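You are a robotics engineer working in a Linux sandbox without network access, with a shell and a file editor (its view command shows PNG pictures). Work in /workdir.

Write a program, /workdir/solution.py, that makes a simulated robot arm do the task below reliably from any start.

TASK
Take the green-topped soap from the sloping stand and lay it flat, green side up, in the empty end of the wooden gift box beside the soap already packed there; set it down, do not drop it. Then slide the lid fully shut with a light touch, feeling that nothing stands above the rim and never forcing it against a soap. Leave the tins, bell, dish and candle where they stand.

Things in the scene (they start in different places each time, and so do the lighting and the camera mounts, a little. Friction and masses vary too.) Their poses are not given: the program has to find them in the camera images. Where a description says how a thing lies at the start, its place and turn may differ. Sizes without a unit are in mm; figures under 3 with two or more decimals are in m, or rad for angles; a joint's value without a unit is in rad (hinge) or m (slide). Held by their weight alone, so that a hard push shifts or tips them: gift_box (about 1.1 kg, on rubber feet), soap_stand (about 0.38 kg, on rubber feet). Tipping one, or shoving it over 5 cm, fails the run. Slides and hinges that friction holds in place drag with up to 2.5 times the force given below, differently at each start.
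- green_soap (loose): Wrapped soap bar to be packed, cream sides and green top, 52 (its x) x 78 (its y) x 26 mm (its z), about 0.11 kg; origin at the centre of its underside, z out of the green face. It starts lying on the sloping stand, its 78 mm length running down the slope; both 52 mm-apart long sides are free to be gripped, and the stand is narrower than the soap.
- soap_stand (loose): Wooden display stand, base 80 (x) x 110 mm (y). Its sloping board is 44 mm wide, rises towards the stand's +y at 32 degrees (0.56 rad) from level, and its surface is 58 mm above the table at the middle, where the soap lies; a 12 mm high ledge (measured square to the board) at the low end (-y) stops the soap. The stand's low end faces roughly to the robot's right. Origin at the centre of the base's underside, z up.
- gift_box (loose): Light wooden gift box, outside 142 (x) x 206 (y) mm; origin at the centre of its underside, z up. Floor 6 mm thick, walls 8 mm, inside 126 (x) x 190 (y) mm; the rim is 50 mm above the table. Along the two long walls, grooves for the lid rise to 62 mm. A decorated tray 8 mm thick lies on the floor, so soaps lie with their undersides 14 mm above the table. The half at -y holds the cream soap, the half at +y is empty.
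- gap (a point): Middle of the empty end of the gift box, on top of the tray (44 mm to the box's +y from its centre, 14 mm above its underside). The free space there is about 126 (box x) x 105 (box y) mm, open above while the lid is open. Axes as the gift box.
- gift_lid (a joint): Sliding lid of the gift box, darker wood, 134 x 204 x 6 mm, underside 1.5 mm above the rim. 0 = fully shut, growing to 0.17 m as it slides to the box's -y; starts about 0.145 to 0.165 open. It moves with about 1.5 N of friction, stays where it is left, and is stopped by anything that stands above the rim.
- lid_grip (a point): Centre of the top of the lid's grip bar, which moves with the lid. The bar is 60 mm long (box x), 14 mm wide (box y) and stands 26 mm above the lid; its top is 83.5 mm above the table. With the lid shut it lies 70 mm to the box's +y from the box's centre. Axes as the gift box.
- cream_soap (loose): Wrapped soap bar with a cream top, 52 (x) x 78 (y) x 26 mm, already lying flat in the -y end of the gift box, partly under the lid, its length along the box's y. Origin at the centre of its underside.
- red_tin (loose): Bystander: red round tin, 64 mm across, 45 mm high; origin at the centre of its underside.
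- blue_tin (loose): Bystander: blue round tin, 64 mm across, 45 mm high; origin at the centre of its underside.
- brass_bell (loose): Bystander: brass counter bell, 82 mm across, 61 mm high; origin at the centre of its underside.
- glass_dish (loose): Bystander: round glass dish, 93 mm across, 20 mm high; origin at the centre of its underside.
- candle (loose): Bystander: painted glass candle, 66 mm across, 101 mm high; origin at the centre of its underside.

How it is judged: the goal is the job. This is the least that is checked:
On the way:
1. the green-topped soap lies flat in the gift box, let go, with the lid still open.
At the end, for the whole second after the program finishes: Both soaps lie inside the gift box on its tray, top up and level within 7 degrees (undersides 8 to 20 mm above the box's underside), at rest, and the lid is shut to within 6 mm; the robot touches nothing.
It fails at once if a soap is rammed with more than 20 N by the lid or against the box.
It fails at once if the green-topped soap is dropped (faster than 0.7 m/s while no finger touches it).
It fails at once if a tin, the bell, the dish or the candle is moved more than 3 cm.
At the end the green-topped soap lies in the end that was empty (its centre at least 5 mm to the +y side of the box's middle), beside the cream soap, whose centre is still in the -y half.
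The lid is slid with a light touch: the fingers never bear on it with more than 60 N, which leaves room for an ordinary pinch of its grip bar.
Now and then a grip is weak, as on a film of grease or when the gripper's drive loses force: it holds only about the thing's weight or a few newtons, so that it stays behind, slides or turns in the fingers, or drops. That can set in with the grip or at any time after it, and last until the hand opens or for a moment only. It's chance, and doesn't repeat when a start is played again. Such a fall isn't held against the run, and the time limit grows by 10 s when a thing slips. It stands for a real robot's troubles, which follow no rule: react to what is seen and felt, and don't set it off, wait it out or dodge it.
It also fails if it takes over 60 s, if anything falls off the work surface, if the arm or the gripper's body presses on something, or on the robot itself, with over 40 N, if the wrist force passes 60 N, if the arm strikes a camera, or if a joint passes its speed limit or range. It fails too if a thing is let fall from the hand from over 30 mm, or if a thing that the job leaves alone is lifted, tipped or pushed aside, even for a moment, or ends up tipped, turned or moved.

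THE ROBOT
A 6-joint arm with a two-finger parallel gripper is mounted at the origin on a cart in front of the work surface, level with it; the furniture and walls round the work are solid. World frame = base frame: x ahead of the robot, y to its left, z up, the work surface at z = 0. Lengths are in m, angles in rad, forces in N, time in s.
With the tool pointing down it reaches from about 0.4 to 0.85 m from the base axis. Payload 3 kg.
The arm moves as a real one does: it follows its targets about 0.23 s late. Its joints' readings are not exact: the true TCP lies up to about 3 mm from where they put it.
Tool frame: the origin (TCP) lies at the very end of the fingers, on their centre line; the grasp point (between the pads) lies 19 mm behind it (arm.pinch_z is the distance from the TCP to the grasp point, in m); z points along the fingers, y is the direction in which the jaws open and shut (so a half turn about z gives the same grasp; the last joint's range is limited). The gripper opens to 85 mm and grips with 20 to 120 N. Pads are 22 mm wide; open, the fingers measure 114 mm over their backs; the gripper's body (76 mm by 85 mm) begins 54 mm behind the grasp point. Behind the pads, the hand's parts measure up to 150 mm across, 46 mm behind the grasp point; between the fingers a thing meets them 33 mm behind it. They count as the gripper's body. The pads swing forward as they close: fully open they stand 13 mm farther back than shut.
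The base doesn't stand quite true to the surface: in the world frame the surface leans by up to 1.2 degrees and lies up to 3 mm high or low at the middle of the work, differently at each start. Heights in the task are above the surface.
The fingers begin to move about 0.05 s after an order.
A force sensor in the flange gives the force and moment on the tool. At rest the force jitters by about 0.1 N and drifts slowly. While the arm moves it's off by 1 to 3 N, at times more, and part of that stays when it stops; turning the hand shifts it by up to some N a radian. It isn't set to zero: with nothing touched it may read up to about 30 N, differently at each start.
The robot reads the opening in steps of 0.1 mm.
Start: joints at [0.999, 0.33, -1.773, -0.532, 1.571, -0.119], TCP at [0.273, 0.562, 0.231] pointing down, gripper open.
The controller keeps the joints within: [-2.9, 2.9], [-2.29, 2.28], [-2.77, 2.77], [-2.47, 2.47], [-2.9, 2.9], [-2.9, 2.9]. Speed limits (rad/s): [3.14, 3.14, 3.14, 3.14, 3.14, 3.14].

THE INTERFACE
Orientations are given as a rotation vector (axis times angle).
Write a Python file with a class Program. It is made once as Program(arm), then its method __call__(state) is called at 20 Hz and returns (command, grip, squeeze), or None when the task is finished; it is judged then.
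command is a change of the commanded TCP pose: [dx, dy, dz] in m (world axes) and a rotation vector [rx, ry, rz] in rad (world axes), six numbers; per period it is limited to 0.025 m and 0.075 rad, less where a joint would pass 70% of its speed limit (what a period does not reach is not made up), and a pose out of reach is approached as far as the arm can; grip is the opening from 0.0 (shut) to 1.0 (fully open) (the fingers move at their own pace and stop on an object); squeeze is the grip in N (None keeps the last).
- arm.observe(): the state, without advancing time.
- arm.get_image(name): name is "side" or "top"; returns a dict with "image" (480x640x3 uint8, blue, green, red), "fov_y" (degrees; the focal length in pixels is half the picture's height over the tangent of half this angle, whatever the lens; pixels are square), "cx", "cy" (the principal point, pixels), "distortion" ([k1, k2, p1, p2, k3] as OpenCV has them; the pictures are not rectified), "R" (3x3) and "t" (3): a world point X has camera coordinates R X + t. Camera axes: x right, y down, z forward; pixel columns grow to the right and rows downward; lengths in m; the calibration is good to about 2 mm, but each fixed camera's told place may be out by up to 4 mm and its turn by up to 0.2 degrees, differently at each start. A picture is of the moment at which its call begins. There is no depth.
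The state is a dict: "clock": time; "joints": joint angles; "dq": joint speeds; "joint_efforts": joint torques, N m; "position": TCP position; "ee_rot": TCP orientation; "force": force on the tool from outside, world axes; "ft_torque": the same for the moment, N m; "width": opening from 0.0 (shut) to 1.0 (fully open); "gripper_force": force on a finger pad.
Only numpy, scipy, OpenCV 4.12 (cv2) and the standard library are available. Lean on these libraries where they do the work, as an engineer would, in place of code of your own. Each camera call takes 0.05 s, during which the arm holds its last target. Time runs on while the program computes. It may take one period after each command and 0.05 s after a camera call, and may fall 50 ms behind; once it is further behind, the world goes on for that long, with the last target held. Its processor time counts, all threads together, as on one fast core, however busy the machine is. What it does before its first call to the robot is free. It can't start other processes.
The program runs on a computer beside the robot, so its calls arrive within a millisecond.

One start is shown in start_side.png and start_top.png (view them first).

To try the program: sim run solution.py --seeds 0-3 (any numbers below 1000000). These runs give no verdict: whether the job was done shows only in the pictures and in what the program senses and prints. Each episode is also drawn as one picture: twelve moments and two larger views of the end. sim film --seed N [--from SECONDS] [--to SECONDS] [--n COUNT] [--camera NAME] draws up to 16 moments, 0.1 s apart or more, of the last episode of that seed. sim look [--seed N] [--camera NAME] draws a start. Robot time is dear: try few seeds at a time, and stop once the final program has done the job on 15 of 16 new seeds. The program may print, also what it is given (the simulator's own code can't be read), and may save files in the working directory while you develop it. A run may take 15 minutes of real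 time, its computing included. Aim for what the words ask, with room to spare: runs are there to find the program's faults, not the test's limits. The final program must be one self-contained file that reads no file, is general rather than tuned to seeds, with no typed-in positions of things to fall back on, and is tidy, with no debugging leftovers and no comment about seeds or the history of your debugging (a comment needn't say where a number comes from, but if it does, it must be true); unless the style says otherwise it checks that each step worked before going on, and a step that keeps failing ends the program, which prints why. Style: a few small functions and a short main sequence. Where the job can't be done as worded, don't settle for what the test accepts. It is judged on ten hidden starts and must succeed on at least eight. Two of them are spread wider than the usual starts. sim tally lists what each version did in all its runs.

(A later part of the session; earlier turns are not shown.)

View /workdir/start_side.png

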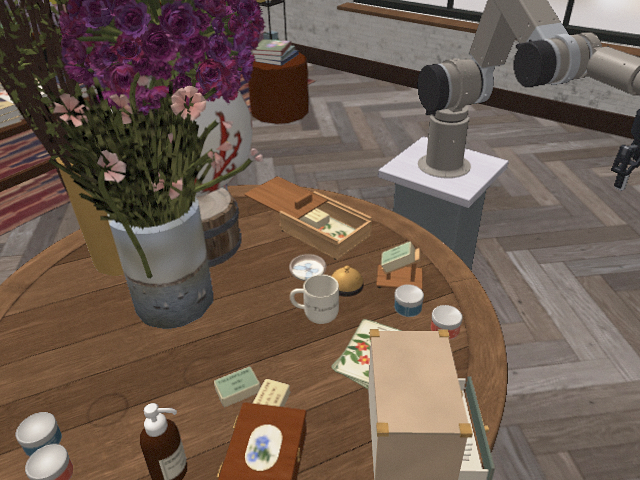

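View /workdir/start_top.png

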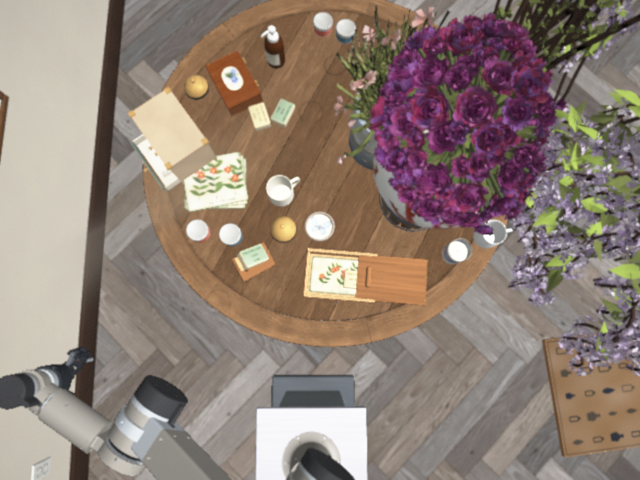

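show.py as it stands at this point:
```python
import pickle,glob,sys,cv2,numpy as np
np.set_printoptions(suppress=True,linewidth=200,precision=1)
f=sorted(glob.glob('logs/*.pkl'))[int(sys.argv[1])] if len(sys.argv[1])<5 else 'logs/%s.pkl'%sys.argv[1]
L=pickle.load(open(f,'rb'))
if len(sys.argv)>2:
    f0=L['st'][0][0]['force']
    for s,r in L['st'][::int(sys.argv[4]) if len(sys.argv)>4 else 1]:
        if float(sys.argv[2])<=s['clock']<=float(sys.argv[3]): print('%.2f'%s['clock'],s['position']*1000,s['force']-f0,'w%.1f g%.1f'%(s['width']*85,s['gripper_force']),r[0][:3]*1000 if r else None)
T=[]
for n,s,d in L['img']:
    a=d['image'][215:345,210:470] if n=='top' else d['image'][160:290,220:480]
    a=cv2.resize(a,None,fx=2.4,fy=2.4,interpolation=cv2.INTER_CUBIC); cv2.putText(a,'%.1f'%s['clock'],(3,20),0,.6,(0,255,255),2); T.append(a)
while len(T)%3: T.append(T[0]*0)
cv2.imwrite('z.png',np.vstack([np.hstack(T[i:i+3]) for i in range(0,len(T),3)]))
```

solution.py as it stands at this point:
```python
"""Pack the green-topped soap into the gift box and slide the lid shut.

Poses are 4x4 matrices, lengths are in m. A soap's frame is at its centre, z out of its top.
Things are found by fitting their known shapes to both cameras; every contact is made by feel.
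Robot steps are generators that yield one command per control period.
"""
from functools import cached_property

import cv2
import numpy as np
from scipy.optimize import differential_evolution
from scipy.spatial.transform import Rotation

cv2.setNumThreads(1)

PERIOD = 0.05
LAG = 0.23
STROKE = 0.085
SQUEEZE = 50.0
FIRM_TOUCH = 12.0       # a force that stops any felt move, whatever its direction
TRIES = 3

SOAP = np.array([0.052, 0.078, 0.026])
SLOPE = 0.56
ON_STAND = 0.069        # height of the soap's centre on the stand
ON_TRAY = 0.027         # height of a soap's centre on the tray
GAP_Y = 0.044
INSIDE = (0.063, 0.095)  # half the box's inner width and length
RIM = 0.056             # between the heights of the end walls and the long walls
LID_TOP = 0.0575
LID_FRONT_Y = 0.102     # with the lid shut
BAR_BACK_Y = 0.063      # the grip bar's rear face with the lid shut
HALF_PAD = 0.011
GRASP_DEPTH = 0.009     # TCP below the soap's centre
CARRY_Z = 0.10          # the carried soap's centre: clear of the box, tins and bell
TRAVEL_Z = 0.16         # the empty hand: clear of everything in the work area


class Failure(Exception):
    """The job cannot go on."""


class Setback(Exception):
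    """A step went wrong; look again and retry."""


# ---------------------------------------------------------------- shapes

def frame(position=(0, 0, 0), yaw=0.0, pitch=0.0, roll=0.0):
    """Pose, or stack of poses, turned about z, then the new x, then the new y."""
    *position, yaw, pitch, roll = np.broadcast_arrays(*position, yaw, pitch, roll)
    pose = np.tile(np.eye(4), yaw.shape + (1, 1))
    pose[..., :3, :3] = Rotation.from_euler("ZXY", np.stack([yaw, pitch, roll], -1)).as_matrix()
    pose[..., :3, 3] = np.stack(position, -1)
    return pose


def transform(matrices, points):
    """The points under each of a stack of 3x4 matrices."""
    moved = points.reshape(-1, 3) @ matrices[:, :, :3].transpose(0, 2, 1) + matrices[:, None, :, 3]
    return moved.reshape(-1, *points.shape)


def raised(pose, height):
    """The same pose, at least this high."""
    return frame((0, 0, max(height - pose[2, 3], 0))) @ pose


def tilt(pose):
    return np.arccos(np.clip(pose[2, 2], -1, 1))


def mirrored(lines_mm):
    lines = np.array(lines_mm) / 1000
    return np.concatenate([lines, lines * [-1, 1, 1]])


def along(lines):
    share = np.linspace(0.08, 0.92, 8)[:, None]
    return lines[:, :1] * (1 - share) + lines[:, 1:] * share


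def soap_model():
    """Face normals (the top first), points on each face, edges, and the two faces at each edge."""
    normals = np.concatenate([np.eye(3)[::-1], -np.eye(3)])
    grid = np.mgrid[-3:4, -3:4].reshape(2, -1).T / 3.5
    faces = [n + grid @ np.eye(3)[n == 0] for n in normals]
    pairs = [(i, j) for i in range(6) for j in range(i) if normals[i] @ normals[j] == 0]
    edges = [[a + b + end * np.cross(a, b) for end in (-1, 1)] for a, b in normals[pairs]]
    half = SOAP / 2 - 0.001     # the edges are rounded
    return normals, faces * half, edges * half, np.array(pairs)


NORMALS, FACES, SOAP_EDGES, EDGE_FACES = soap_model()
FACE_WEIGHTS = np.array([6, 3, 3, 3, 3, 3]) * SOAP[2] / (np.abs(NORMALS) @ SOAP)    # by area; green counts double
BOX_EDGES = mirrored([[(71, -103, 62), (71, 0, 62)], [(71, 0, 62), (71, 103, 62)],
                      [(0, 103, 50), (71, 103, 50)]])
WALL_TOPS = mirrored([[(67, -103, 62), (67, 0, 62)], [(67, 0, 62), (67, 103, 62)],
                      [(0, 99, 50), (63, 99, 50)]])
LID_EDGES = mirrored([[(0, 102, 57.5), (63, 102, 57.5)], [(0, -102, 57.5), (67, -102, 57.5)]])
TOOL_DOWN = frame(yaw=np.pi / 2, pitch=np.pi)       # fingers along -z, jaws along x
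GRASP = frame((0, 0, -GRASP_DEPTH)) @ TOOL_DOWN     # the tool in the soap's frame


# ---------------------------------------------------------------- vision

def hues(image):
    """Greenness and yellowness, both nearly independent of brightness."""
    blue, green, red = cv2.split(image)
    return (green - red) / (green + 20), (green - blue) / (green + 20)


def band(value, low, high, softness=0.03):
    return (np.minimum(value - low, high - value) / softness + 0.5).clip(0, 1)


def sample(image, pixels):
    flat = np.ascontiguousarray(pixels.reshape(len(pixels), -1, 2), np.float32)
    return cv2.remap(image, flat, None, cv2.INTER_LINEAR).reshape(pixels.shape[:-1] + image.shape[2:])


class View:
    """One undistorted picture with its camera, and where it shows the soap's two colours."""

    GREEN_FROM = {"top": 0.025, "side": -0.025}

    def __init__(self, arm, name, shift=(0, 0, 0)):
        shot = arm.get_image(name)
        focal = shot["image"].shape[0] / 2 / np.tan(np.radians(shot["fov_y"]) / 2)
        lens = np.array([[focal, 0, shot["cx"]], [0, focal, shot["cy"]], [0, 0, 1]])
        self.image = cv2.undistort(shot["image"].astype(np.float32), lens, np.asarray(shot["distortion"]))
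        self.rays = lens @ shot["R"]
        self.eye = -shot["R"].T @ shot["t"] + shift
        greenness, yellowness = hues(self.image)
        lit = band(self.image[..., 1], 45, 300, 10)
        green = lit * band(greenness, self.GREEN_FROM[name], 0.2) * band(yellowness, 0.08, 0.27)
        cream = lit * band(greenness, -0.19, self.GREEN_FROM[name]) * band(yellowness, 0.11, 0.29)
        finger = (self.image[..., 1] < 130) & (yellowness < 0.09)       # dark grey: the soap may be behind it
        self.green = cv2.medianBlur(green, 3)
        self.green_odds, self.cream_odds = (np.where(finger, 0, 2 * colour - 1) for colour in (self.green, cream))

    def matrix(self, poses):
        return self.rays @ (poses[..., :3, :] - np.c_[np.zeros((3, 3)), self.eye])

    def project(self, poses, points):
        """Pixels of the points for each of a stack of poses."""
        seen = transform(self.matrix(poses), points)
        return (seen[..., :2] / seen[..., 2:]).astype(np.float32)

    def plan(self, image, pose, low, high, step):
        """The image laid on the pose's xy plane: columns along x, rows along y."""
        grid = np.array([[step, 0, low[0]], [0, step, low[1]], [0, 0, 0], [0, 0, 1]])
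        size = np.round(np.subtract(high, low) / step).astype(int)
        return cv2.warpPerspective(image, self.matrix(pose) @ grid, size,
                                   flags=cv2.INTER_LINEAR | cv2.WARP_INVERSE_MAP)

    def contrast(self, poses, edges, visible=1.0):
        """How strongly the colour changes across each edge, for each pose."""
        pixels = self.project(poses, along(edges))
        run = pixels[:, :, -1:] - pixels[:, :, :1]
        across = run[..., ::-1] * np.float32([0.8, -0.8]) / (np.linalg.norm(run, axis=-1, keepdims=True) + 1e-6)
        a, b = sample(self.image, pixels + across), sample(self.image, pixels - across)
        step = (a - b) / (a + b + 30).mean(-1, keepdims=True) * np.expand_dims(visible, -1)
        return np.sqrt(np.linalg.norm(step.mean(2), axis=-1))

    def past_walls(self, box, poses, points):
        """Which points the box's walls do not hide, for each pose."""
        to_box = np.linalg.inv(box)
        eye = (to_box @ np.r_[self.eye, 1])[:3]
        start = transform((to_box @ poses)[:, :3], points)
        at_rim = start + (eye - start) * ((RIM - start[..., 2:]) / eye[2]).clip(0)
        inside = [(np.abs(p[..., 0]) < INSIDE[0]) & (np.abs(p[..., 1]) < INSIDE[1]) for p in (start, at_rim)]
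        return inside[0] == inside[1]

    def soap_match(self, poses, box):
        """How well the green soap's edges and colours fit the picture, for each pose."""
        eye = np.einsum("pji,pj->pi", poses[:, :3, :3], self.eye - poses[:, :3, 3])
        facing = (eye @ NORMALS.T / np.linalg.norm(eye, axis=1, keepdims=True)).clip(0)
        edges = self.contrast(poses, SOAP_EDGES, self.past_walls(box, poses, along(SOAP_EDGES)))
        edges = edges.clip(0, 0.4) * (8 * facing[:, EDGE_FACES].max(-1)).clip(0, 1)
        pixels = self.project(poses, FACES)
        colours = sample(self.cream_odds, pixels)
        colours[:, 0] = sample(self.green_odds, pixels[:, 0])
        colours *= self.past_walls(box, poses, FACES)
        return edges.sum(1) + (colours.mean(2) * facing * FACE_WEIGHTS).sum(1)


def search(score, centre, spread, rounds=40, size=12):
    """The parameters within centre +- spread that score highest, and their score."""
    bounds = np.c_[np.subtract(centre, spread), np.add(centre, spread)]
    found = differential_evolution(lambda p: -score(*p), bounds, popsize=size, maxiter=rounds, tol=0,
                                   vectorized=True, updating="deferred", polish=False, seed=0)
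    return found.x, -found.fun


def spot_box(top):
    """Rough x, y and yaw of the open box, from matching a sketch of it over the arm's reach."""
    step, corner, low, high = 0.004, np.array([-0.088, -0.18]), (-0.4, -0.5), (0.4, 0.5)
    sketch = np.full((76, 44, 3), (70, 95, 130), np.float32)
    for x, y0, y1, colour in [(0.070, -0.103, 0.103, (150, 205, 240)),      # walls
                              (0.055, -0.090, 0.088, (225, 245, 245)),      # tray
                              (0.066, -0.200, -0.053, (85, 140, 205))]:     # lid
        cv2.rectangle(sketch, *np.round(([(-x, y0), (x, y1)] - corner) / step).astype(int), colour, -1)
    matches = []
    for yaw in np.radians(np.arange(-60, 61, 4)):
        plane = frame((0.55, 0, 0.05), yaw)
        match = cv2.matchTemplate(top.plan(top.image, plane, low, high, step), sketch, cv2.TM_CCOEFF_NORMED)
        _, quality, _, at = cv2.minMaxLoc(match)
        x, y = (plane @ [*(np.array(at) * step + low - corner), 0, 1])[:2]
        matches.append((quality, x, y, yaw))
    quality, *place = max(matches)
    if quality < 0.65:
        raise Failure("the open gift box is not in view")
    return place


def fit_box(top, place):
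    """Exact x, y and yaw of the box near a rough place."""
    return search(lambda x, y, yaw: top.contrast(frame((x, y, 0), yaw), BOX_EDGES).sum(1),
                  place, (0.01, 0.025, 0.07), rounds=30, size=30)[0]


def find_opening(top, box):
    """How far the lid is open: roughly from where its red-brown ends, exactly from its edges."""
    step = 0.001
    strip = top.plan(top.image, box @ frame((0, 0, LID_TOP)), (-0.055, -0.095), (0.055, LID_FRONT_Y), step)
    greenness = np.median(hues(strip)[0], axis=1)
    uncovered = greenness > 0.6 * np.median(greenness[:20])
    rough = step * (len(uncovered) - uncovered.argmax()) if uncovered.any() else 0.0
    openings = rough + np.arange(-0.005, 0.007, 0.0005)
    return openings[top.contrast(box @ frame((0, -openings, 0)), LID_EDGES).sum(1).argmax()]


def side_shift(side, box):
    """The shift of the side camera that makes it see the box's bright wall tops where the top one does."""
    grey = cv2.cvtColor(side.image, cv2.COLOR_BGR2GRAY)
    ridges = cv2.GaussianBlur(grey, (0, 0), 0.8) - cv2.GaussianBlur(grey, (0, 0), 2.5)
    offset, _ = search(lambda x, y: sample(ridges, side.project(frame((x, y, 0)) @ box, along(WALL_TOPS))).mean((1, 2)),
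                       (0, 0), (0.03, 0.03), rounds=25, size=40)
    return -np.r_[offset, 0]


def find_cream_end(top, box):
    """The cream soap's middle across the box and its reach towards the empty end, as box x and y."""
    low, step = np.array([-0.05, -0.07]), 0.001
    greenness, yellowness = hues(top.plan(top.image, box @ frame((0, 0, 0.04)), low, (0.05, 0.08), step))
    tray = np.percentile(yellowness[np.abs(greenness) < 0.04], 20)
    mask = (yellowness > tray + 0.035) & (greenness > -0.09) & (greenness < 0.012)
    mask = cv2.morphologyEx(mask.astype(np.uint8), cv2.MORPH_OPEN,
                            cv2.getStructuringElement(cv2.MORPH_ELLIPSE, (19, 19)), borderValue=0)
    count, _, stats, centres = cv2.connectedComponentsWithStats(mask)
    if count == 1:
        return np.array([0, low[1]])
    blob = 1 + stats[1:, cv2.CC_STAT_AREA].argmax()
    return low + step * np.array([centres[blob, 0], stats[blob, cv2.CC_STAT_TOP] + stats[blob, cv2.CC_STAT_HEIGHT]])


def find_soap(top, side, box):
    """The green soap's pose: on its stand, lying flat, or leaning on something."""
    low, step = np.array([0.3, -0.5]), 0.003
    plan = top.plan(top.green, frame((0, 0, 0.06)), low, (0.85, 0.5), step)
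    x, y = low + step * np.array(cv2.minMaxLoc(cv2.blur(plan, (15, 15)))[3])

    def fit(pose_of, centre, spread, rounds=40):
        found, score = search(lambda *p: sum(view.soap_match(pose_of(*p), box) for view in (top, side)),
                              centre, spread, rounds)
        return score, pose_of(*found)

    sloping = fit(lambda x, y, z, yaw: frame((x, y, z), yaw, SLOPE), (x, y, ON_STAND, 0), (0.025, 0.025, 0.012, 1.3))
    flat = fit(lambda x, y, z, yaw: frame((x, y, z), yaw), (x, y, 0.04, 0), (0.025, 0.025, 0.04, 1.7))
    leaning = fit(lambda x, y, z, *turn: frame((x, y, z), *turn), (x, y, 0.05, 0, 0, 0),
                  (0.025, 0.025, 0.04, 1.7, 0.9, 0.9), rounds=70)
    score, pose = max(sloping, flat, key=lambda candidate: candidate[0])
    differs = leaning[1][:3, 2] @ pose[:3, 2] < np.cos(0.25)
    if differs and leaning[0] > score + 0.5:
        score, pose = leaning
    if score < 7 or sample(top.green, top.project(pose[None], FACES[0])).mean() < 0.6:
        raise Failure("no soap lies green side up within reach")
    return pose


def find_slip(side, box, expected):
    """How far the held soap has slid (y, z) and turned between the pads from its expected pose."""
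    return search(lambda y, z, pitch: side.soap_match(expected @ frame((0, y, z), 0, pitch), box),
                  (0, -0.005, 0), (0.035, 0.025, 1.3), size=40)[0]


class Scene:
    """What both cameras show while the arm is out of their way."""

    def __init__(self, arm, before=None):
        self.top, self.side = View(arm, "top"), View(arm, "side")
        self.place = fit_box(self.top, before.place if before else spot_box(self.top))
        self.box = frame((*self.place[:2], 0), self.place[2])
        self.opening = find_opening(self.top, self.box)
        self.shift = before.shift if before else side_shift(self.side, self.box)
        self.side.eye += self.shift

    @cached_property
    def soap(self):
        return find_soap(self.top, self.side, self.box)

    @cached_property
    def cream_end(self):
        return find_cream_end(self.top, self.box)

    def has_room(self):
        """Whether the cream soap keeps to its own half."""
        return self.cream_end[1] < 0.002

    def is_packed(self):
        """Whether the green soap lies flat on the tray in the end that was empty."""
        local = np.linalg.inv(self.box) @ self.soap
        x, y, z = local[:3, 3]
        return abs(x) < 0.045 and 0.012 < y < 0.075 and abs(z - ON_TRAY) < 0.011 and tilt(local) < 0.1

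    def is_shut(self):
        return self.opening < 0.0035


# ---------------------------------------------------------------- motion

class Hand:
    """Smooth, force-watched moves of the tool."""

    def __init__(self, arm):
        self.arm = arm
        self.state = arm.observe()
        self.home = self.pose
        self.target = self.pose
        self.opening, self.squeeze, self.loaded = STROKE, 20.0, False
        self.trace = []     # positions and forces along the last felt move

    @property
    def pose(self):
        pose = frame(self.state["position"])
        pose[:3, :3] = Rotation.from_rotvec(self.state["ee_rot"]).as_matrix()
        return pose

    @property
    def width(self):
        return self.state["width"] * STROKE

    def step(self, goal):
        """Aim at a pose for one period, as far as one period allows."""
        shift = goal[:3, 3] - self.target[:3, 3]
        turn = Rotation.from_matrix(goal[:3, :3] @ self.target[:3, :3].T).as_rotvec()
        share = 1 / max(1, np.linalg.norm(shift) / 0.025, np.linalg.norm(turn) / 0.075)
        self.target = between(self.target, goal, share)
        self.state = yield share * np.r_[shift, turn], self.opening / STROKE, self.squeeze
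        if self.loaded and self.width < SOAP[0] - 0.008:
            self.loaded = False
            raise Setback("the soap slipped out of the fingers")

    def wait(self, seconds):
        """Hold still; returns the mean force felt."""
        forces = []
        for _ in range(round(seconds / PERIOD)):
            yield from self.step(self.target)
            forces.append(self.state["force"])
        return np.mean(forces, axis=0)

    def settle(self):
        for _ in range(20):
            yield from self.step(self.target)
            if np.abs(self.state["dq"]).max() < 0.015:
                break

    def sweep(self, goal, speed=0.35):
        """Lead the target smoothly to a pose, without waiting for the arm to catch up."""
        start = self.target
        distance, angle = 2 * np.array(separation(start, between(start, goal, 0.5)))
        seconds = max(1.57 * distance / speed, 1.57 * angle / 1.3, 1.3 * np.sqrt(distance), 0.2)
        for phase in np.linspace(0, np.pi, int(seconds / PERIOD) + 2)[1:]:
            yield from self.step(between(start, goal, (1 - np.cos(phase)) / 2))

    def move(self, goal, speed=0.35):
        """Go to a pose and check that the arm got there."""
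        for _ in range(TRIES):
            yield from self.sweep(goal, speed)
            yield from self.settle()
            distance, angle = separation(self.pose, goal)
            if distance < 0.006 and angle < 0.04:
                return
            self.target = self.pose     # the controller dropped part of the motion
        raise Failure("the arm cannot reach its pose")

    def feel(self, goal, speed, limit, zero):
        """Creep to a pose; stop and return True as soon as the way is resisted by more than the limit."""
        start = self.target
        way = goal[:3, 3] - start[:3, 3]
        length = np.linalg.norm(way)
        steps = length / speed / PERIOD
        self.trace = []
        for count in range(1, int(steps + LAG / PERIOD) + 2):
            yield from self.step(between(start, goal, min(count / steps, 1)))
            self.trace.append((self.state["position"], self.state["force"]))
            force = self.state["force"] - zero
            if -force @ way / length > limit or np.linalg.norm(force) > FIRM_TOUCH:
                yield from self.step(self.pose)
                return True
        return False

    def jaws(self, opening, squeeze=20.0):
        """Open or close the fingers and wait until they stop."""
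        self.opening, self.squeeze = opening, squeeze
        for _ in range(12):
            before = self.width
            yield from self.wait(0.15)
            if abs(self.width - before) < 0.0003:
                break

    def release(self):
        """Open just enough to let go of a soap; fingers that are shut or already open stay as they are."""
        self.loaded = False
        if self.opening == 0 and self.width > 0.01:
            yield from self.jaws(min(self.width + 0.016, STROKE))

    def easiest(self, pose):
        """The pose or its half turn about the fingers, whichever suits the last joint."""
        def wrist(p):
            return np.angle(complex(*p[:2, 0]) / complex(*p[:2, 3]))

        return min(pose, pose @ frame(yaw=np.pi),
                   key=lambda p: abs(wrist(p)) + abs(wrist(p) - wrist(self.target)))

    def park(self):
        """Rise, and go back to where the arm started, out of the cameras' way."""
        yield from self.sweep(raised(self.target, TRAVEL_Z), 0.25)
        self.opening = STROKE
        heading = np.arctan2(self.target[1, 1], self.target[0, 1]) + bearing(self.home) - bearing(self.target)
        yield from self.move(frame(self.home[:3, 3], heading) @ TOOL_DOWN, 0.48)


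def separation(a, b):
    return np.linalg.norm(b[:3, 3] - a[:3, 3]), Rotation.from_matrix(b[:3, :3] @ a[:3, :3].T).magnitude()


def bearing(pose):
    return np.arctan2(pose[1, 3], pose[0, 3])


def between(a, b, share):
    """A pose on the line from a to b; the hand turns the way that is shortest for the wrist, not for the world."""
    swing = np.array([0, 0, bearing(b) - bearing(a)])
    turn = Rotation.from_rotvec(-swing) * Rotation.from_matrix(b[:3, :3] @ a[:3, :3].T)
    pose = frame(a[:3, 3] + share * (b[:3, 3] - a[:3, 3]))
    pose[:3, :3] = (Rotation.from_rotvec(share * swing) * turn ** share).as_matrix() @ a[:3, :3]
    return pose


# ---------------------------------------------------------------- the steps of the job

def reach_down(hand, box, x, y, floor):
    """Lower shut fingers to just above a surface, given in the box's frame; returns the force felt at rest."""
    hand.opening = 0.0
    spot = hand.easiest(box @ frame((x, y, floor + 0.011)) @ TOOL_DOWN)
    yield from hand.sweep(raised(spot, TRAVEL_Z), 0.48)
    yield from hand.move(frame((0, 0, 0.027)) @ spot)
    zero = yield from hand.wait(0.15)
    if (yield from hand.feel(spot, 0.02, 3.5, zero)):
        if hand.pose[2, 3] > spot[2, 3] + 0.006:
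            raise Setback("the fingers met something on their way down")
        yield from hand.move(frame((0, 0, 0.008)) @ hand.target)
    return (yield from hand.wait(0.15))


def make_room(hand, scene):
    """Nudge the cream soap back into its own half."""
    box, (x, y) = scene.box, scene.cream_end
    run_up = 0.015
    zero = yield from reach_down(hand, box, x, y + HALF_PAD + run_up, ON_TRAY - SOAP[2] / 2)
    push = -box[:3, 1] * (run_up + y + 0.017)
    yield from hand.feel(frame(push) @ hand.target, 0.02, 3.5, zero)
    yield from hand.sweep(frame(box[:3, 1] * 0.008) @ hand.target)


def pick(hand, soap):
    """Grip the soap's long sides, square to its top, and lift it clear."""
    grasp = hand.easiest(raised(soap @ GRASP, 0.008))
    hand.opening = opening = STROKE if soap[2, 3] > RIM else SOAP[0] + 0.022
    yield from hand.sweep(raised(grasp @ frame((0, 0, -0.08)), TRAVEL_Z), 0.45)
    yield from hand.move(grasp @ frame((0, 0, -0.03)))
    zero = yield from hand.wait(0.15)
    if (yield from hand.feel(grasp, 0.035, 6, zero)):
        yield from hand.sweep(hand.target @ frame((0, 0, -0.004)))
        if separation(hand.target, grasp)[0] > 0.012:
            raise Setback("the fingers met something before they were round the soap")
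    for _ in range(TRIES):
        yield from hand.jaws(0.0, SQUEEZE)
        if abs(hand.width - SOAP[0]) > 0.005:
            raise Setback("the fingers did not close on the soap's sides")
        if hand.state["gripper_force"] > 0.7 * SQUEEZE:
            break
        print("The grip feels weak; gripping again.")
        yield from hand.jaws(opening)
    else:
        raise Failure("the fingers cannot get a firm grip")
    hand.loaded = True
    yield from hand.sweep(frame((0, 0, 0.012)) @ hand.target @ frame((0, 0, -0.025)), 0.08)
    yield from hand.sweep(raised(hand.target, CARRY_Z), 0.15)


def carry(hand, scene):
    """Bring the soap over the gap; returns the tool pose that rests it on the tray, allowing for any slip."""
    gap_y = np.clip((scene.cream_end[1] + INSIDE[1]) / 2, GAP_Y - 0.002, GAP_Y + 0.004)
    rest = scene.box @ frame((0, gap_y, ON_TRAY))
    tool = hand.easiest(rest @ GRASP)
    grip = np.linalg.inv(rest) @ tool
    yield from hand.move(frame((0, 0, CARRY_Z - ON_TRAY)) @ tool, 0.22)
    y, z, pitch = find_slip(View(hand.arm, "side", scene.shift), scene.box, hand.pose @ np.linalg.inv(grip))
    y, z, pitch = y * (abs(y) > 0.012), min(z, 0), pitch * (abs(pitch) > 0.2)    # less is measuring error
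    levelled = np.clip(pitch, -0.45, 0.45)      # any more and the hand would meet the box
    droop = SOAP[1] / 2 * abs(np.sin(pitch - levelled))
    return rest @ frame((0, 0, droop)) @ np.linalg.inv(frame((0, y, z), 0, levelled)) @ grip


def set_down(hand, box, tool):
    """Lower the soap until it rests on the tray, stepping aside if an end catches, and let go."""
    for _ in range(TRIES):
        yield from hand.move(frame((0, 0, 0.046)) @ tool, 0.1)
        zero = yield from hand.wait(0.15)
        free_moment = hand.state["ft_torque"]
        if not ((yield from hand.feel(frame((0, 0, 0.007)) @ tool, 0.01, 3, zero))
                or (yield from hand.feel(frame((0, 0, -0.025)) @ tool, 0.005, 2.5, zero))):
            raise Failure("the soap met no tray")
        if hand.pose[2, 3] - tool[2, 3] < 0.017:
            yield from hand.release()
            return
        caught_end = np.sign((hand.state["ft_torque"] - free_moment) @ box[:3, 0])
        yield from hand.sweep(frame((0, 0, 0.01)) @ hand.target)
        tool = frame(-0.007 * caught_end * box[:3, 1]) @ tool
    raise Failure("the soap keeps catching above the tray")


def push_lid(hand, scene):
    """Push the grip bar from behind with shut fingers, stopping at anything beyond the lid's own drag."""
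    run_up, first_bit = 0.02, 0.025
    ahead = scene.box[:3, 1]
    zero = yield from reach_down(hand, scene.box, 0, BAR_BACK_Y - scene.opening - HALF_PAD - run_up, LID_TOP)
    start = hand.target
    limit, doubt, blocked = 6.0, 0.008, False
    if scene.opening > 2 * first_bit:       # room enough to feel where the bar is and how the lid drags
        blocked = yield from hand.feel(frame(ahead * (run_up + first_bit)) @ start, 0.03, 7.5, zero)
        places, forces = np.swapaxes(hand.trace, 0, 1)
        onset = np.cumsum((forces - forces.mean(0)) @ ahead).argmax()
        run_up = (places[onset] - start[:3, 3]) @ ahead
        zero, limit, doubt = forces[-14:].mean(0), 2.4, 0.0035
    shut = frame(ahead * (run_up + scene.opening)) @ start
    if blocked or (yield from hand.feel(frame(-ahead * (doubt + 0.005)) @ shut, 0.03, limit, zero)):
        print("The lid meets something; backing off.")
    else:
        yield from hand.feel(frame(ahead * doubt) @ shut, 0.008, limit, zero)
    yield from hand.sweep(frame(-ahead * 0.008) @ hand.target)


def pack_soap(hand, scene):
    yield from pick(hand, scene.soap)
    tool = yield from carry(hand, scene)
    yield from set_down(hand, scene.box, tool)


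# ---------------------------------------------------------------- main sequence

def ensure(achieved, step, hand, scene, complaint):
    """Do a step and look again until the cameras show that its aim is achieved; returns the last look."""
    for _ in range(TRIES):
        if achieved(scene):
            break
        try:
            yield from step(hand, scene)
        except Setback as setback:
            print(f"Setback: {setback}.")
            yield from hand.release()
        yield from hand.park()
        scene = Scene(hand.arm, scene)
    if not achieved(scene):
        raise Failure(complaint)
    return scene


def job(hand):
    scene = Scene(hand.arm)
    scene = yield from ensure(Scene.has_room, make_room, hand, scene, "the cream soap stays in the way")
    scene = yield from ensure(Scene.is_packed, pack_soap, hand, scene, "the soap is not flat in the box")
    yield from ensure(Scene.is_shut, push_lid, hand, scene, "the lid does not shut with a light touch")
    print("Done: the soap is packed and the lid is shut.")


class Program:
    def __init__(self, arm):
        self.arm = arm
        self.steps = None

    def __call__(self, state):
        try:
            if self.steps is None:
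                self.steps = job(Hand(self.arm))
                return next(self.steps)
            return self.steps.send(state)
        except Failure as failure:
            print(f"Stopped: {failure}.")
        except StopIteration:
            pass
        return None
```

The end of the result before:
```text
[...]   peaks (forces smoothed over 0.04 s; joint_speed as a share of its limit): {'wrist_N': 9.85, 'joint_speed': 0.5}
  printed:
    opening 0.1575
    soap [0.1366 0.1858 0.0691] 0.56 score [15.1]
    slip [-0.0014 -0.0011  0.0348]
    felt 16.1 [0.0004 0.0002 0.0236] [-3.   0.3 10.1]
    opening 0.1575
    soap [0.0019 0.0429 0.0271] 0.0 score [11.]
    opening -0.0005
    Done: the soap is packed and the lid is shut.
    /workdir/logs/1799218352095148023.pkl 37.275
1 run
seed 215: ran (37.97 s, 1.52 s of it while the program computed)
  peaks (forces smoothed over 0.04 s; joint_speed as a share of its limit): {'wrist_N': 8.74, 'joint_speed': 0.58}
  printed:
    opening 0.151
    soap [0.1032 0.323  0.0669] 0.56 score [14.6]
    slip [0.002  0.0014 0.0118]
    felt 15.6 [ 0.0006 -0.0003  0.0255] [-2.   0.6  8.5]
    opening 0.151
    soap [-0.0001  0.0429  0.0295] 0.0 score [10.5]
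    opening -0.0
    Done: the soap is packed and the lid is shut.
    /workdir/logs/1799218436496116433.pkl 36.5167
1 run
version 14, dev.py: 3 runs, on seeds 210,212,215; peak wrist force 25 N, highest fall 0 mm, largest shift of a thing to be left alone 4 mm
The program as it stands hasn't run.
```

```bash
cd /workdir; python3 show.py 1799218254391599960 5.6 8.6
```

```text
5.62 [554.7 221.9  72. ] [-1.8 -2.   0.2] w85.0 g0.0 [-0.5  0.8 -1.5]
5.67 [554.1 222.7  70.6] [-1.2 -1.5  0.8] w85.0 g0.0 [-0.5  0.8 -1.5]
5.72 [553.6 223.4  69.1] [-2.  -1.4  0.5] w85.0 g0.0 [-0.5  0.8 -1.5]
5.78 [553.1 224.2  67.6] [-2.1 -1.4  0.7] w85.0 g0.0 [-0.5  0.8 -1.5]
5.83 [552.6 225.   66.2] [-1.9 -1.5  0.3] w85.0 g0.0 [-0.5  0.8 -1.5]
5.88 [552.1 225.7  64.7] [-1.1 -1.4 -0.4] w85.0 g0.0 [-0.5  0.8 -1.5]
5.92 [551.6 226.5  63.2] [-1.2 -1.3 -0.1] w85.0 g0.0 [-0.1  0.1 -0.2]
5.97 [551.1 227.3  61.7] [-1.9 -1.3 -0.4] w85.0 g0.0 [0. 0. 0.]
6.03 [550.6 228.   60.3] [-2.2 -0.9  0.1] w85.0 g0.0 [0. 0. 0.]
6.08 [550.1 228.6  59.1] [-1.7 -1.3  0.2] w85.0 g0.0 [0. 0. 0.]
6.12 [549.8 229.1  58.2] [-1.9 -1.1  0. ] w85.0 g0.0 [0. 0. 0.]
6.17 [549.6 229.4  57.6] [-1.9 -1.2 -0.5] w85.0 g0.0 [0. 0. 0.]
6.22 [549.5 229.6  57.2] [-2.1 -1.3 -0.8] w85.0 g0.0 [0. 0. 0.]
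6.28 [549.4 229.8  57. ] [-1.9 -1.   0.3] w79.5 g0.0 [0. 0. 0.]
6.33 [549.3 229.8  56.8] [-1.9 -1.   0. ] w72.9 g0.0 [0. 0. 0.]
6.38 [549.3 229.9  56.7] [-2.1 -1.1 -0. ] w65.9 g0.0 [0. 0. 0.]
6.42 [549.3 229.9  56.7] [-1.9 -1.2  0.2] w58.8 g0.0 [0. 0. 0.]
6.47 [549.4 230.   56.7] [-4.4 -8.7 10.8] w51.3 g12.1 [0. 0. 0.]
6.53 [549.7 230.1  57. ] [-2.4 -4.7  8.9] w50.7 g51.8 [0. 0. 0.]
6.58 [549.7 230.1  57. ] [-2.5 -4.4  8.5] w50.7 g52.0 [0. 0. 0.]
6.62 [549.7 230.1  56.9] [-2.5 -4.8  8.2] w50.7 g52.0 [0. 0. 0.]
6.67 [549.6 230.1  56.9] [-2.  -2.7  3.1] w50.7 g52.0 [0. 0. 0.]
6.72 [549.6 230.1  56.9] [-2.1 -1.3  0.8] w50.9 g41.4 [0. 0. 0.]
6.78 [549.6 230.1  56.9] [-2.4 -1.5  0.8] w51.5 g9.0 [0. 0. 0.]
6.83 [549.6 230.1  56.9] [-2.7 -1.4  0.3] w51.7 g5.7 [0. 0. 0.]
6.88 [549.6 230.1  56.9] [-2.7 -1.4  0.5] w51.7 g5.4 [0. 0. 0.]
6.92 [549.6 230.1  56.9] [-2.7 -1.1  0.4] w51.7 g5.3 [0. 0. 0.]
6.97 [549.7 230.1  56.9] [-1.8 -3.3  5.3] w51.2 g25.4 [0. 0. 0.]
7.03 [549.6 230.1  56.9] [-1.9 -1.4  0.8] w57.0 g0.0 [0. 0. 0.]
7.08 [549.6 230.1  56.9] [-2.2 -1.3 -0.1] w64.2 g0.0 [0. 0. 0.]
7.12 [549.6 230.1  56.9] [-2.  -1.2 -0. ] w71.2 g0.0 [0. 0. 0.]
7.17 [549.6 230.1  56.9] [-2.  -1.5 -0.1] w77.8 g0.0 [0. 0. 0.]
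7.22 [549.6 230.1  56.9] [-1.9 -1.6  0.3] w84.1 g0.0 [0. 0. 0.]
7.28 [549.6 230.1  56.9] [-2.  -1.7  0.2] w85.0 g0.0 [0. 0. 0.]
7.33 [549.6 230.1  56.9] [-1.9 -1.7  0.1] w85.0 g0.0 [0. 0. 0.]
7.38 [549.6 230.1  56.9] [-1.9 -1.7  0.2] w85.0 g0.0 [0. 0. 0.]
7.42 [549.6 230.1  56.9] [-2.2 -1.9  0.1] w85.0 g0.0 [0. 0. 0.]
7.47 [549.6 230.1  56.9] [-2.2 -1.6  0.1] w85.0 g0.0 [0. 0. 0.]
7.53 [549.6 230.1  56.9] [-2.  -1.7  0.2] w85.0 g0.0 [0. 0. 0.]
7.58 [549.6 230.1  56.9] [-2.  -1.5  0.3] w85.0 g0.0 [0. 0. 0.]
7.62 [549.6 230.1  56.9] [-2.2 -1.5  0.1] w79.5 g0.0 [0. 0. 0.]
7.67 [549.6 230.1  56.9] [-2.2 -1.5  0.4] w72.9 g0.0 [0. 0. 0.]
7.72 [549.6 230.1  56.9] [-2.1 -1.5  0.3] w65.9 g0.0 [0. 0. 0.]
7.78 [549.6 230.1  56.8] [-1.8 -1.   1. ] w58.8 g0.0 [0. 0. 0.]
7.83 [549.5 230.   56.5] [-3.5 -7.4 13.7] w51.3 g12.2 [0. 0. 0.]
7.88 [549.6 230.1  56.6] [ 0.1 -8.1 21.8] w50.7 g52.1 [0. 0. 0.]
7.92 [549.6 230.1  56.6] [-0.  -8.2 21.1] w50.7 g52.2 [0. 0. 0.]
7.97 [549.6 230.1  56.6] [ 0.1 -7.9 21.3] w50.7 g52.2 [0. 0. 0.]
8.03 [549.6 230.1  56.6] [ 0.1 -8.4 21.4] w50.7 g52.2 [0. 0. 0.]
8.07 [549.6 230.1  56.6] [-0.1 -8.2 21.2] w50.7 g52.2 [0. 0. 0.]
8.12 [549.6 230.1  56.6] [ 0.1 -8.  21.3] w50.7 g52.2 [ 0.1 -0.1  0.4]
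8.18 [549.6 230.1  56.6] [-0.2 -8.1 21.1] w50.7 g52.2 [ 0.2 -0.4  1.1]
8.22 [549.6 230.1  56.6] [ 0.1 -8.1 21.3] w50.7 g52.2 [ 0.4 -0.6  1.7]
8.28 [549.6 230.1  56.6] [ 0.1 -8.  21.1] w50.7 g52.2 [ 0.5 -0.8  2.3]
8.32 [549.6 230.1  56.6] [ 0.  -8.2 21.4] w50.7 g52.2 [ 0.6 -0.9  2.8]
8.38 [549.6 230.1  56.6] [ 0.2 -8.  21.3] w50.7 g52.2 [ 0.7 -1.1  3.2]
8.43 [549.5 230.1  56.6] [ 7.  -8.3 25.5] w50.7 g52.8 [ 0.8 -1.1  3.4]
8.47 [548.6 230.   56.7] [ 5.4 -4.8 14.5] w50.7 g51.4 [ 0.8 -1.2  3.5]
8.53 [546.9 229.8  56.9] [ 1.8 -4.1  5.2] w50.7 g50.6 [ 0.8 -1.1  3.4]
8.57 [545.1 229.6  57.4] [-1.1 -2.1 -0.1] w50.7 g51.6 [ 0.7 -1.1  3.2]
```

```bash
cd /workdir; python3 - <<'E'
s=open('solution.py').read()
a=s.index("    for _ in range(TRIES):\n        yield from hand.jaws(0.0, SQUEEZE)"); b=s.index("    hand.loaded = True")
s=s[:a]+"    yield from grip_soap(hand)\n"+s[b+len("    hand.loaded = True\n"):]
s=s.replace("hand.opening = opening = STROKE","hand.opening = STROKE")
s=s.replace('''def pick(hand, soap):''','''def grip_soap(hand):
    """Close the fingers until they hold the soap firmly by its sides."""
    around, opening = hand.target, hand.opening
    for _ in range(TRIES):
        hand.opening, hand.squeeze = 0.0, SQUEEZE
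        yield from hand.sweep(around @ frame((0, 0, -0.003)))      # the pads swing forward as they close
        yield from hand.wait(0.2)
        yield from hand.jaws(0.0, SQUEEZE)
        if abs(hand.width - SOAP[0]) > 0.005:
            raise Setback("the fingers did not close on the soap's sides")
        if hand.state["gripper_force"] > 0.7 * SQUEEZE:
            hand.loaded = True
            return
        print("The grip feels weak; gripping again.")
        yield from hand.jaws(opening)
        yield from hand.move(around)
    raise Failure("the fingers cannot get a firm grip")


def pick(hand, soap):''')
s=s.replace("    grip = np.linalg.inv(rest) @ tool","    grip = np.linalg.inv(rest) @ tool")
s=s.replace('''    box, (x, y) = scene.box, scene.cream_end
''','''    print("The cream soap reaches into the empty end; moving it back.")
    box, (x, y) = scene.box, scene.cream_end
''')
open('solution.py','w').write(s)
E
sed -n '/^def grip_soap/,/^def carry/p' solution.py; sim run solution.py --seeds 300-303 | grep -v drawn
```

```text
def grip_soap(hand):
    """Close the fingers until they hold the soap firmly by its sides."""
    around, opening = hand.target, hand.opening
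    for _ in range(TRIES):
        hand.opening, hand.squeeze = 0.0, SQUEEZE
        yield from hand.sweep(around @ frame((0, 0, -0.003)))      # the pads swing forward as they close
        yield from hand.wait(0.2)
        yield from hand.jaws(0.0, SQUEEZE)
        if abs(hand.width - SOAP[0]) > 0.005:
            raise Setback("the fingers did not close on the soap's sides")
        if hand.state["gripper_force"] > 0.7 * SQUEEZE:
            hand.loaded = True
            return
        print("The grip feels weak; gripping again.")
        yield from hand.jaws(opening)
        yield from hand.move(around)
    raise Failure("the fingers cannot get a firm grip")


def pick(hand, soap):
    """Grip the soap's long sides, square to its top, and lift it clear."""
    grasp = hand.easiest(raised(soap @ GRASP, 0.008))
    hand.opening = STROKE if soap[2, 3] > RIM else SOAP[0] + 0.022
    yield from hand.sweep(raised(grasp @ frame((0, 0, -0.08)), TRAVEL_Z), 0.45)
    yield from hand.move(grasp @ frame((0, 0, -0.03)))
    zero = yield from hand.wait(0.15)
    if (yield from hand.feel(grasp, 0.035, 6, zero)):
        yield from hand.sweep(hand.target @ frame((0, 0, -0.004)))
        if separation(hand.target, grasp)[0] > 0.012:
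            raise Setback("the fingers met something before they were round the soap")
    yield from grip_soap(hand)
    yield from hand.sweep(frame((0, 0, 0.012)) @ hand.target @ frame((0, 0, -0.025)), 0.08)
    yield from hand.sweep(raised(hand.target, CARRY_Z), 0.15)


def carry(hand, scene):
seed 300: ran (39.49 s, 1.89 s of it while the program computed)
  peaks (forces smoothed over 0.04 s; joint_speed as a share of its limit): {'wrist_N': 21.05, 'joint_speed': 0.4}
  printed:
    Done: the soap is packed and the lid is shut.
seed 301: ran (40.59 s, 1.69 s of it while the program computed)
  peaks (forces smoothed over 0.04 s; joint_speed as a share of its limit): {'wrist_N': 21.99, 'joint_speed': 0.34}
  printed:
    Done: the soap is packed and the lid is shut.
seed 302: ran (41.48 s, 2.23 s of it while the program computed)
  peaks (forces smoothed over 0.04 s; joint_speed as a share of its limit): {'wrist_N': 15.69, 'joint_speed': 0.49}
  printed:
    The grip feels weak; gripping again.
    Done: the soap is packed and the lid is shut.
seed 303: ran (38.23 s, 1.57 s of it while the program computed)
  peaks (forces smoothed over 0.04 s; joint_speed as a share of its limit): {'wrist_N': 19.33, 'joint_speed': 0.46}
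  printed:
    Done: the soap is packed and the lid is shut.
4 run
```

```bash
cd /workdir; cat solution.py tail.txt > dev.py; sim run dev.py --seeds 301-301 | grep -v drawn; python3 - <<'E'
import pickle,glob,numpy as np
np.set_printoptions(suppress=True,linewidth=200,precision=1)
L=pickle.load(open(sorted(glob.glob('logs/*.pkl'))[-1],'rb'))['st']
F=np.array([s['force'] for s,r in L]); 
from scipy.ndimage import median_filter
d=np.linalg.norm(F-median_filter(F,(61,1)),axis=1); k=d.argmax()
for s,r in L[k-12:k+14]: print('%.2f'%s['clock'],s['position']*1000,s['force']-F[k-12],'w%.1f g%.1f'%(s['width']*85,s['gripper_force']),r[0][:3]*1000,r[1])
E
```

```text
seed 301: ran (11.8 s, 0.75 s of it while the program computed)
  peaks (forces smoothed over 0.04 s; joint_speed as a share of its limit): {'wrist_N': 20.51, 'joint_speed': 0.22}
  printed:
    opening 0.166
    soap [0.1373 0.3653 0.0666] 0.56 score [15.7]
    The grip feels weak; gripping again.
    The grip feels weak; gripping again.
    The grip feels weak; gripping again.
    Stopped: the fingers cannot get a firm grip.
    /workdir/logs/1799218645020809783.pkl 10.5
1 run
8.65 [557.2 293.6  61.7] [0. 0. 0.] w85.0 g0.0 [-0.3  0.4 -0.8] 1.0
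8.70 [557.2 293.6  61.7] [-0.1 -0.  -0.1] w85.0 g0.0 [-0.3  0.3 -0.6] 1.0
8.75 [557.2 293.6  61.7] [-0.1  0.  -0.1] w85.0 g0.0 [-0.1  0.1 -0.2] 1.0
8.80 [557.2 293.6  61.7] [-0.2  0.1 -0.2] w85.0 g0.0 [0. 0. 0.] 1.0
8.85 [557.2 293.6  61.7] [-0.2  0.1 -0.3] w85.0 g0.0 [ 0.1 -0.1  0.2] 0.0
8.90 [557.2 293.6  61.7] [-0.2  0.5 -0.3] w85.0 g0.0 [ 0.3 -0.3  0.6] 0.0
8.95 [557.2 293.6  61.7] [-0.2  0.1 -0.3] w79.5 g0.0 [ 0.3 -0.4  0.8] 0.0
9.00 [557.3 293.6  61.8] [ 0.   0.2 -0.4] w72.9 g0.0 [ 0.3 -0.3  0.6] 0.0
9.05 [557.7 293.7  62.1] [ 0.2  0.  -0.1] w65.9 g0.0 [ 0.1 -0.1  0.2] 0.0
9.10 [557.8 293.7  62.1] [-0.1 -0.1 -0.2] w58.8 g0.0 [0. 0. 0.] 0.0
9.15 [557.8 293.7  62.2] [-1.  -9.4 12.3] w51.3 g14.2 [0. 0. 0.] 0.0
9.20 [558.  293.6  62.3] [ 0.1 -1.4 20.5] w50.7 g52.1 [0. 0. 0.] 0.0
9.25 [558.  293.6  62.3] [-0.1 -1.3 20.6] w50.7 g52.3 [0. 0. 0.] 0.0
9.30 [558.  293.6  62.3] [-0.3 -1.5 20.5] w50.7 g52.3 [0. 0. 0.] 0.0
9.35 [557.9 293.5  62.1] [ 1.2 -0.9  2.1] w50.6 g52.4 [0. 0. 0.] 0.0
9.40 [557.9 293.5  62.2] [ 0.3 -0.8 -0.3] w50.9 g41.7 [0. 0. 0.] 0.0
9.45 [557.9 293.5  62.1] [ 0.3 -1.  -0.4] w51.3 g21.0 [0. 0. 0.] 0.0
9.50 [557.9 293.5  62.1] [ 0.3 -0.9 -0.5] w51.3 g19.3 [0. 0. 0.] 0.0
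9.55 [557.9 293.5  62.1] [ 0.3 -1.1 -0.8] w51.3 g19.0 [0. 0. 0.] 0.0
9.60 [557.9 293.5  62.1] [ 0.2 -0.9 -0.8] w51.3 g18.9 [0. 0. 0.] 1.0
9.65 [557.9 293.5  62.1] [ 0.3 -1.1  0.2] w51.3 g21.5 [0. 0. 0.] 1.0
9.70 [557.9 293.5  62.1] [ 0.  -0.6 -0.2] w57.1 g0.0 [0. 0. 0.] 1.0
9.75 [557.9 293.5  62.1] [ 0.3 -0.6 -0.3] w64.3 g0.0 [0. 0. 0.] 1.0
9.80 [557.9 293.5  62.1] [ 0.2 -0.5 -0.4] w71.2 g0.0 [0. 0. 0.] 1.0
9.85 [557.9 293.5  62.1] [-0.  -0.6 -0.7] w77.9 g0.0 [0. 0. 0.] 1.0
9.90 [557.9 293.5  62.1] [ 0.2 -0.6 -0.2] w84.1 g0.0 [0. 0. 0.] 1.0
```

```bash
cd /workdir; python3 - <<'E'
import pickle,glob,numpy as np
for f in sorted(glob.glob('logs/*.pkl')):
    L=pickle.load(open(f,'rb'))['st']
    g=np.array([s['gripper_force'] for s,r in L]); w=np.array([s['width']*85 for s,r in L]); c=np.array([r[1]==0 if r else 0 for s,r in L],bool)
    m=c&(w>45)&(w<52.5); lab=np.cumsum(np.diff(np.r_[0,m])>0)*m
    for k in range(1,lab.max()+1):
        x=g[lab==k]
        if len(x)>3 and x[3:].min()<40: print(f[-10:],k,len(x),x[:14].round().astype(int),x[14::12].round().astype(int))
E
```

```text
037586.pkl 1 186 [16 52 52 52 52 52 52 52 41 20 18 18 18 18] [18 18 18 18 18 18 18 18 18 18 18 18 18 18 18]
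599960.pkl 1 9 [12 52 52 52 52 41  9  6  5] []
809783.pkl 1 9 [16 53 53 53 53 41  8  4  4] []
809783.pkl 2 9 [15 52 52 52 52 42  9  6  5] []
809783.pkl 3 9 [14 52 52 52 52 42 21 19 19] []
```

```bash
cd /workdir; python3 - <<'E'
s=open('solution.py').read()
a=s.index("def grip_soap"); b=s.index("def pick(")
s=s[:a]+'''def grip_soap(hand):
    """Close the fingers on the soap's sides, a second time if the grip feels weak."""
    opening = hand.opening
    yield from hand.jaws(0.0, SQUEEZE)
    if hand.state["gripper_force"] < 0.7 * SQUEEZE:
        print("The grip feels weak; gripping again.")
        yield from hand.jaws(opening)
        yield from hand.jaws(0.0, SQUEEZE)
    if abs(hand.width - SOAP[0]) > 0.005:
        raise Setback("the fingers did not close on the soap's sides")
    hand.loaded = True


'''+s[b:]
s=s.replace("self.loaded = STROKE","self.loaded = STROKE").replace('''"""Aim at a pose for one period, as far as one period allows."""''','''"""Aim at a pose for one period, as far as one period allows; notices when a held soap is lost."""''')
open('solution.py','w').write(s)
E
sim run solution.py --seeds 400-407 | grep -v drawn; sim tally | tail -1
```

```text
seed 400: ran (36.86 s, 1.61 s of it while the program computed)
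  peaks (forces smoothed over 0.04 s; joint_speed as a share of its limit): {'wrist_N': 9.37, 'joint_speed': 0.61}
  printed:
    Done: the soap is packed and the lid is shut.
seed 401: ran (38.99 s, 1.59 s of it while the program computed)
  peaks (forces smoothed over 0.04 s; joint_speed as a share of its limit): {'wrist_N': 7.86, 'joint_speed': 0.44}
  printed:
    Done: the soap is packed and the lid is shut.
seed 402: ran (39.18 s, 1.72 s of it while the program computed)
  peaks (forces smoothed over 0.04 s; joint_speed as a share of its limit): {'wrist_N': 8.09, 'joint_speed': 0.53}
  printed:
    Done: the soap is packed and the lid is shut.
seed 403: ran (39.67 s, 1.67 s of it while the program computed)
  peaks (forces smoothed over 0.04 s; joint_speed as a share of its limit): {'wrist_N': 15.39, 'joint_speed': 0.36}
  printed:
    The grip feels weak; gripping again.
    Done: the soap is packed and the lid is shut.
seed 404: ran (38.68 s, 1.68 s of it while the program computed)
  peaks (forces smoothed over 0.04 s; joint_speed as a share of its limit): {'wrist_N': 9.03, 'joint_speed': 0.42}
  printed:
    Done: the soap is packed and the lid is shut.
seed 405: ran (38.59 s, 1.59 s of it while the program computed)
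  peaks (forces smoothed over 0.04 s; joint_speed as a share of its limit): {'wrist_N': 7.15, 'joint_speed': 0.38}
  printed:
    Done: the soap is packed and the lid is shut.
seed 406: ran (40.53 s, 1.57 s of it while the program computed)
  peaks (forces smoothed over 0.04 s; joint_speed as a share of its limit): {'wrist_N': 7.66, 'joint_speed': 0.53}
  printed:
    Done: the soap is packed and the lid is shut.
seed 407: ran (39.86 s, 1.61 s of it while the program computed)
  peaks (forces smoothed over 0.04 s; joint_speed as a share of its limit): {'wrist_N': 7.54, 'joint_speed': 0.43}
  printed:
    Done: the soap is packed and the lid is shut.
8 run
version 17, solution.py as it stands: 8 runs, on seeds 400-407; peak wrist force 15 N, highest fall 0 mm, largest shift of a thing to be left alone 4 mm
```

```bash
cd /workdir; sim run solution.py --seeds 408-415 | grep -v drawn; sim tally | tail -1; python3 - <<'E'
import cv2,glob,numpy as np
T=[]
for s in range(400,416):
    im=cv2.imread(glob.glob(f'pics/film_*_{s}.png')[0])
    a=cv2.resize(im[225+70:225+140,900+110:900+230],None,fx=2,fy=2,interpolation=cv2.INTER_CUBIC)
    b=im[675+200:675+340,200:440]
    t=np.hstack([a,b]); t=cv2.convertScaleAbs(t,alpha=1.4); cv2.putText(t,str(s),(3,135),0,.6,(0,255,255),2); T.append(t)
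cv2.imwrite('z.png',np.vstack([np.hstack(T[i:i+4]) for i in range(0,16,4)]))
E
```

View /workdir/z.png

```text
seed 408: ran (39.63 s, 1.53 s of it while the program computed)
  peaks (forces smoothed over 0.04 s; joint_speed as a share of its limit): {'wrist_N': 5.95, 'joint_speed': 0.55}
  printed:
    Done: the soap is packed and the lid is shut.
seed 409: ran (37.61 s, 1.51 s of it while the program computed)
  peaks (forces smoothed over 0.04 s; joint_speed as a share of its limit): {'wrist_N': 8.72, 'joint_speed': 0.49}
  printed:
    Done: the soap is packed and the lid is shut.
seed 410: ran (38.25 s, 1.65 s of it while the program computed)
  peaks (forces smoothed over 0.04 s; joint_speed as a share of its limit): {'wrist_N': 6.87, 'joint_speed': 0.36}
  printed:
    Done: the soap is packed and the lid is shut.
seed 411: ran (37.91 s, 1.66 s of it while the program computed)
  peaks (forces smoothed over 0.04 s; joint_speed as a share of its limit): {'wrist_N': 9.03, 'joint_speed': 0.34}
  printed:
    Done: the soap is packed and the lid is shut.
seed 412: ran (38.04 s, 1.59 s of it while the program computed)
  peaks (forces smoothed over 0.04 s; joint_speed as a share of its limit): {'wrist_N': 9.2, 'joint_speed': 0.49}
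  printed:
    Done: the soap is packed and the lid is shut.
seed 413: ran (39.98 s, 1.62 s of it while the program computed)
  peaks (forces smoothed over 0.04 s; joint_speed as a share of its limit): {'wrist_N': 8.1, 'joint_speed': 0.5}
  printed:
    Done: the soap is packed and the lid is shut.
seed 414: ran (37.96 s, 1.46 s of it while the program computed)
  peaks (forces smoothed over 0.04 s; joint_speed as a share of its limit): {'wrist_N': 8.05, 'joint_speed': 0.47}
  printed:
    Done: the soap is packed and the lid is shut.
seed 415: ran (37.54 s, 1.64 s of it while the program computed)
  peaks (forces smoothed over 0.04 s; joint_speed as a share of its limit): {'wrist_N': 7.75, 'joint_speed': 0.57}
  printed:
    Done: the soap is packed and the lid is shut.
8 run
version 17, solution.py as it stands: 16 runs, on seeds 400-415; peak wrist force 15 N, highest fall 0 mm, largest shift of a thing to be left alone 4 mm
```

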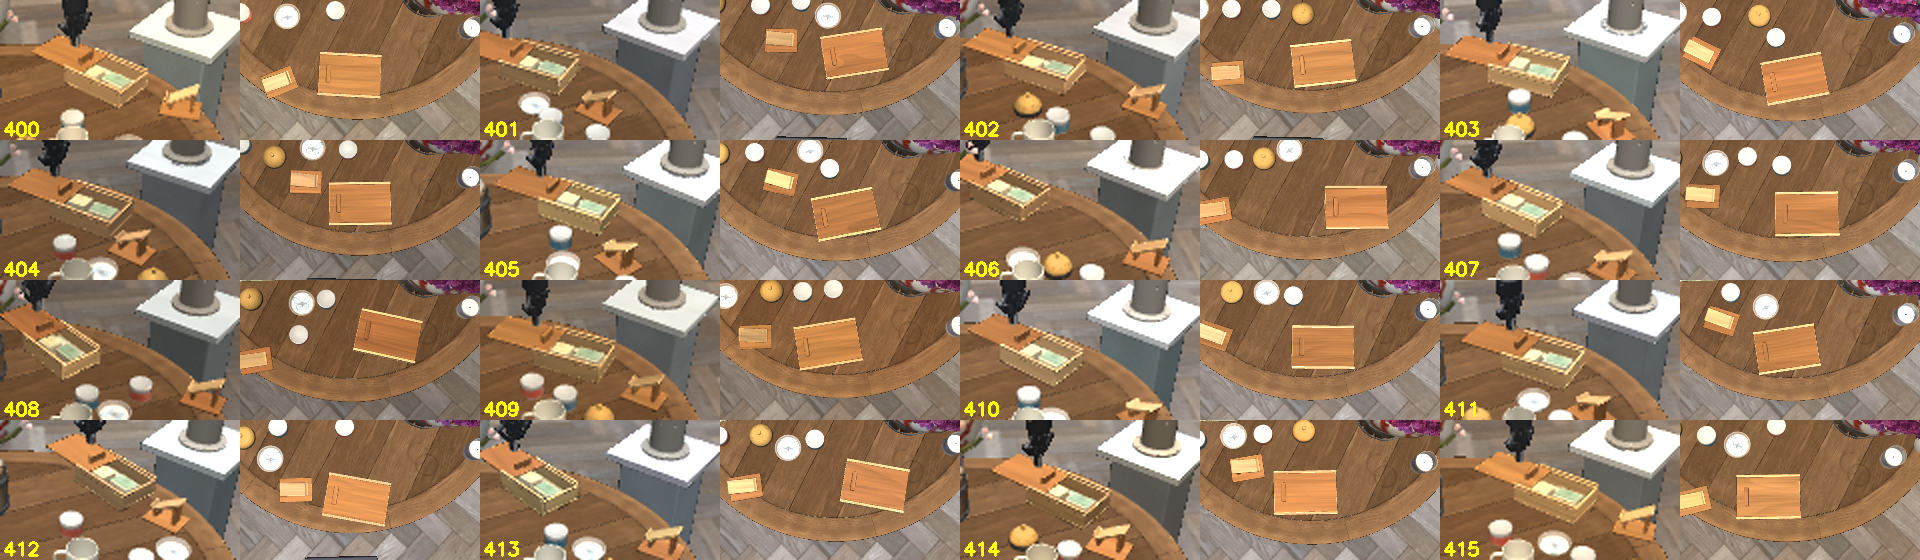

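```bash
cd /workdir; grep -n "print(\|open(\|^import\|^from\|seed" solution.py; wc -l solution.py; sim tally | tail -1
```

```text
7:from functools import cached_property
9:import cv2
10:import numpy as np
11:from scipy.optimize import differential_evolution
12:from scipy.spatial.transform import Rotation
192:                                   vectorized=True, updating="deferred", polish=False, seed=0)
470:    print("The cream soap reaches into the empty end; moving it back.")
484:        print("The grip feels weak; gripping again.")
555:        print("The lid meets something; backing off.")
577:            print(f"Setback: {setback}.")
591:    print("Done: the soap is packed and the lid is shut.")
606:            print(f"Stopped: {failure}.")
609 solution.py
version 17, solution.py as it stands: 16 runs, on seeds 400-415; peak wrist force 15 N, highest fall 0 mm, largest shift of a thing to be left alone 4 mm
```

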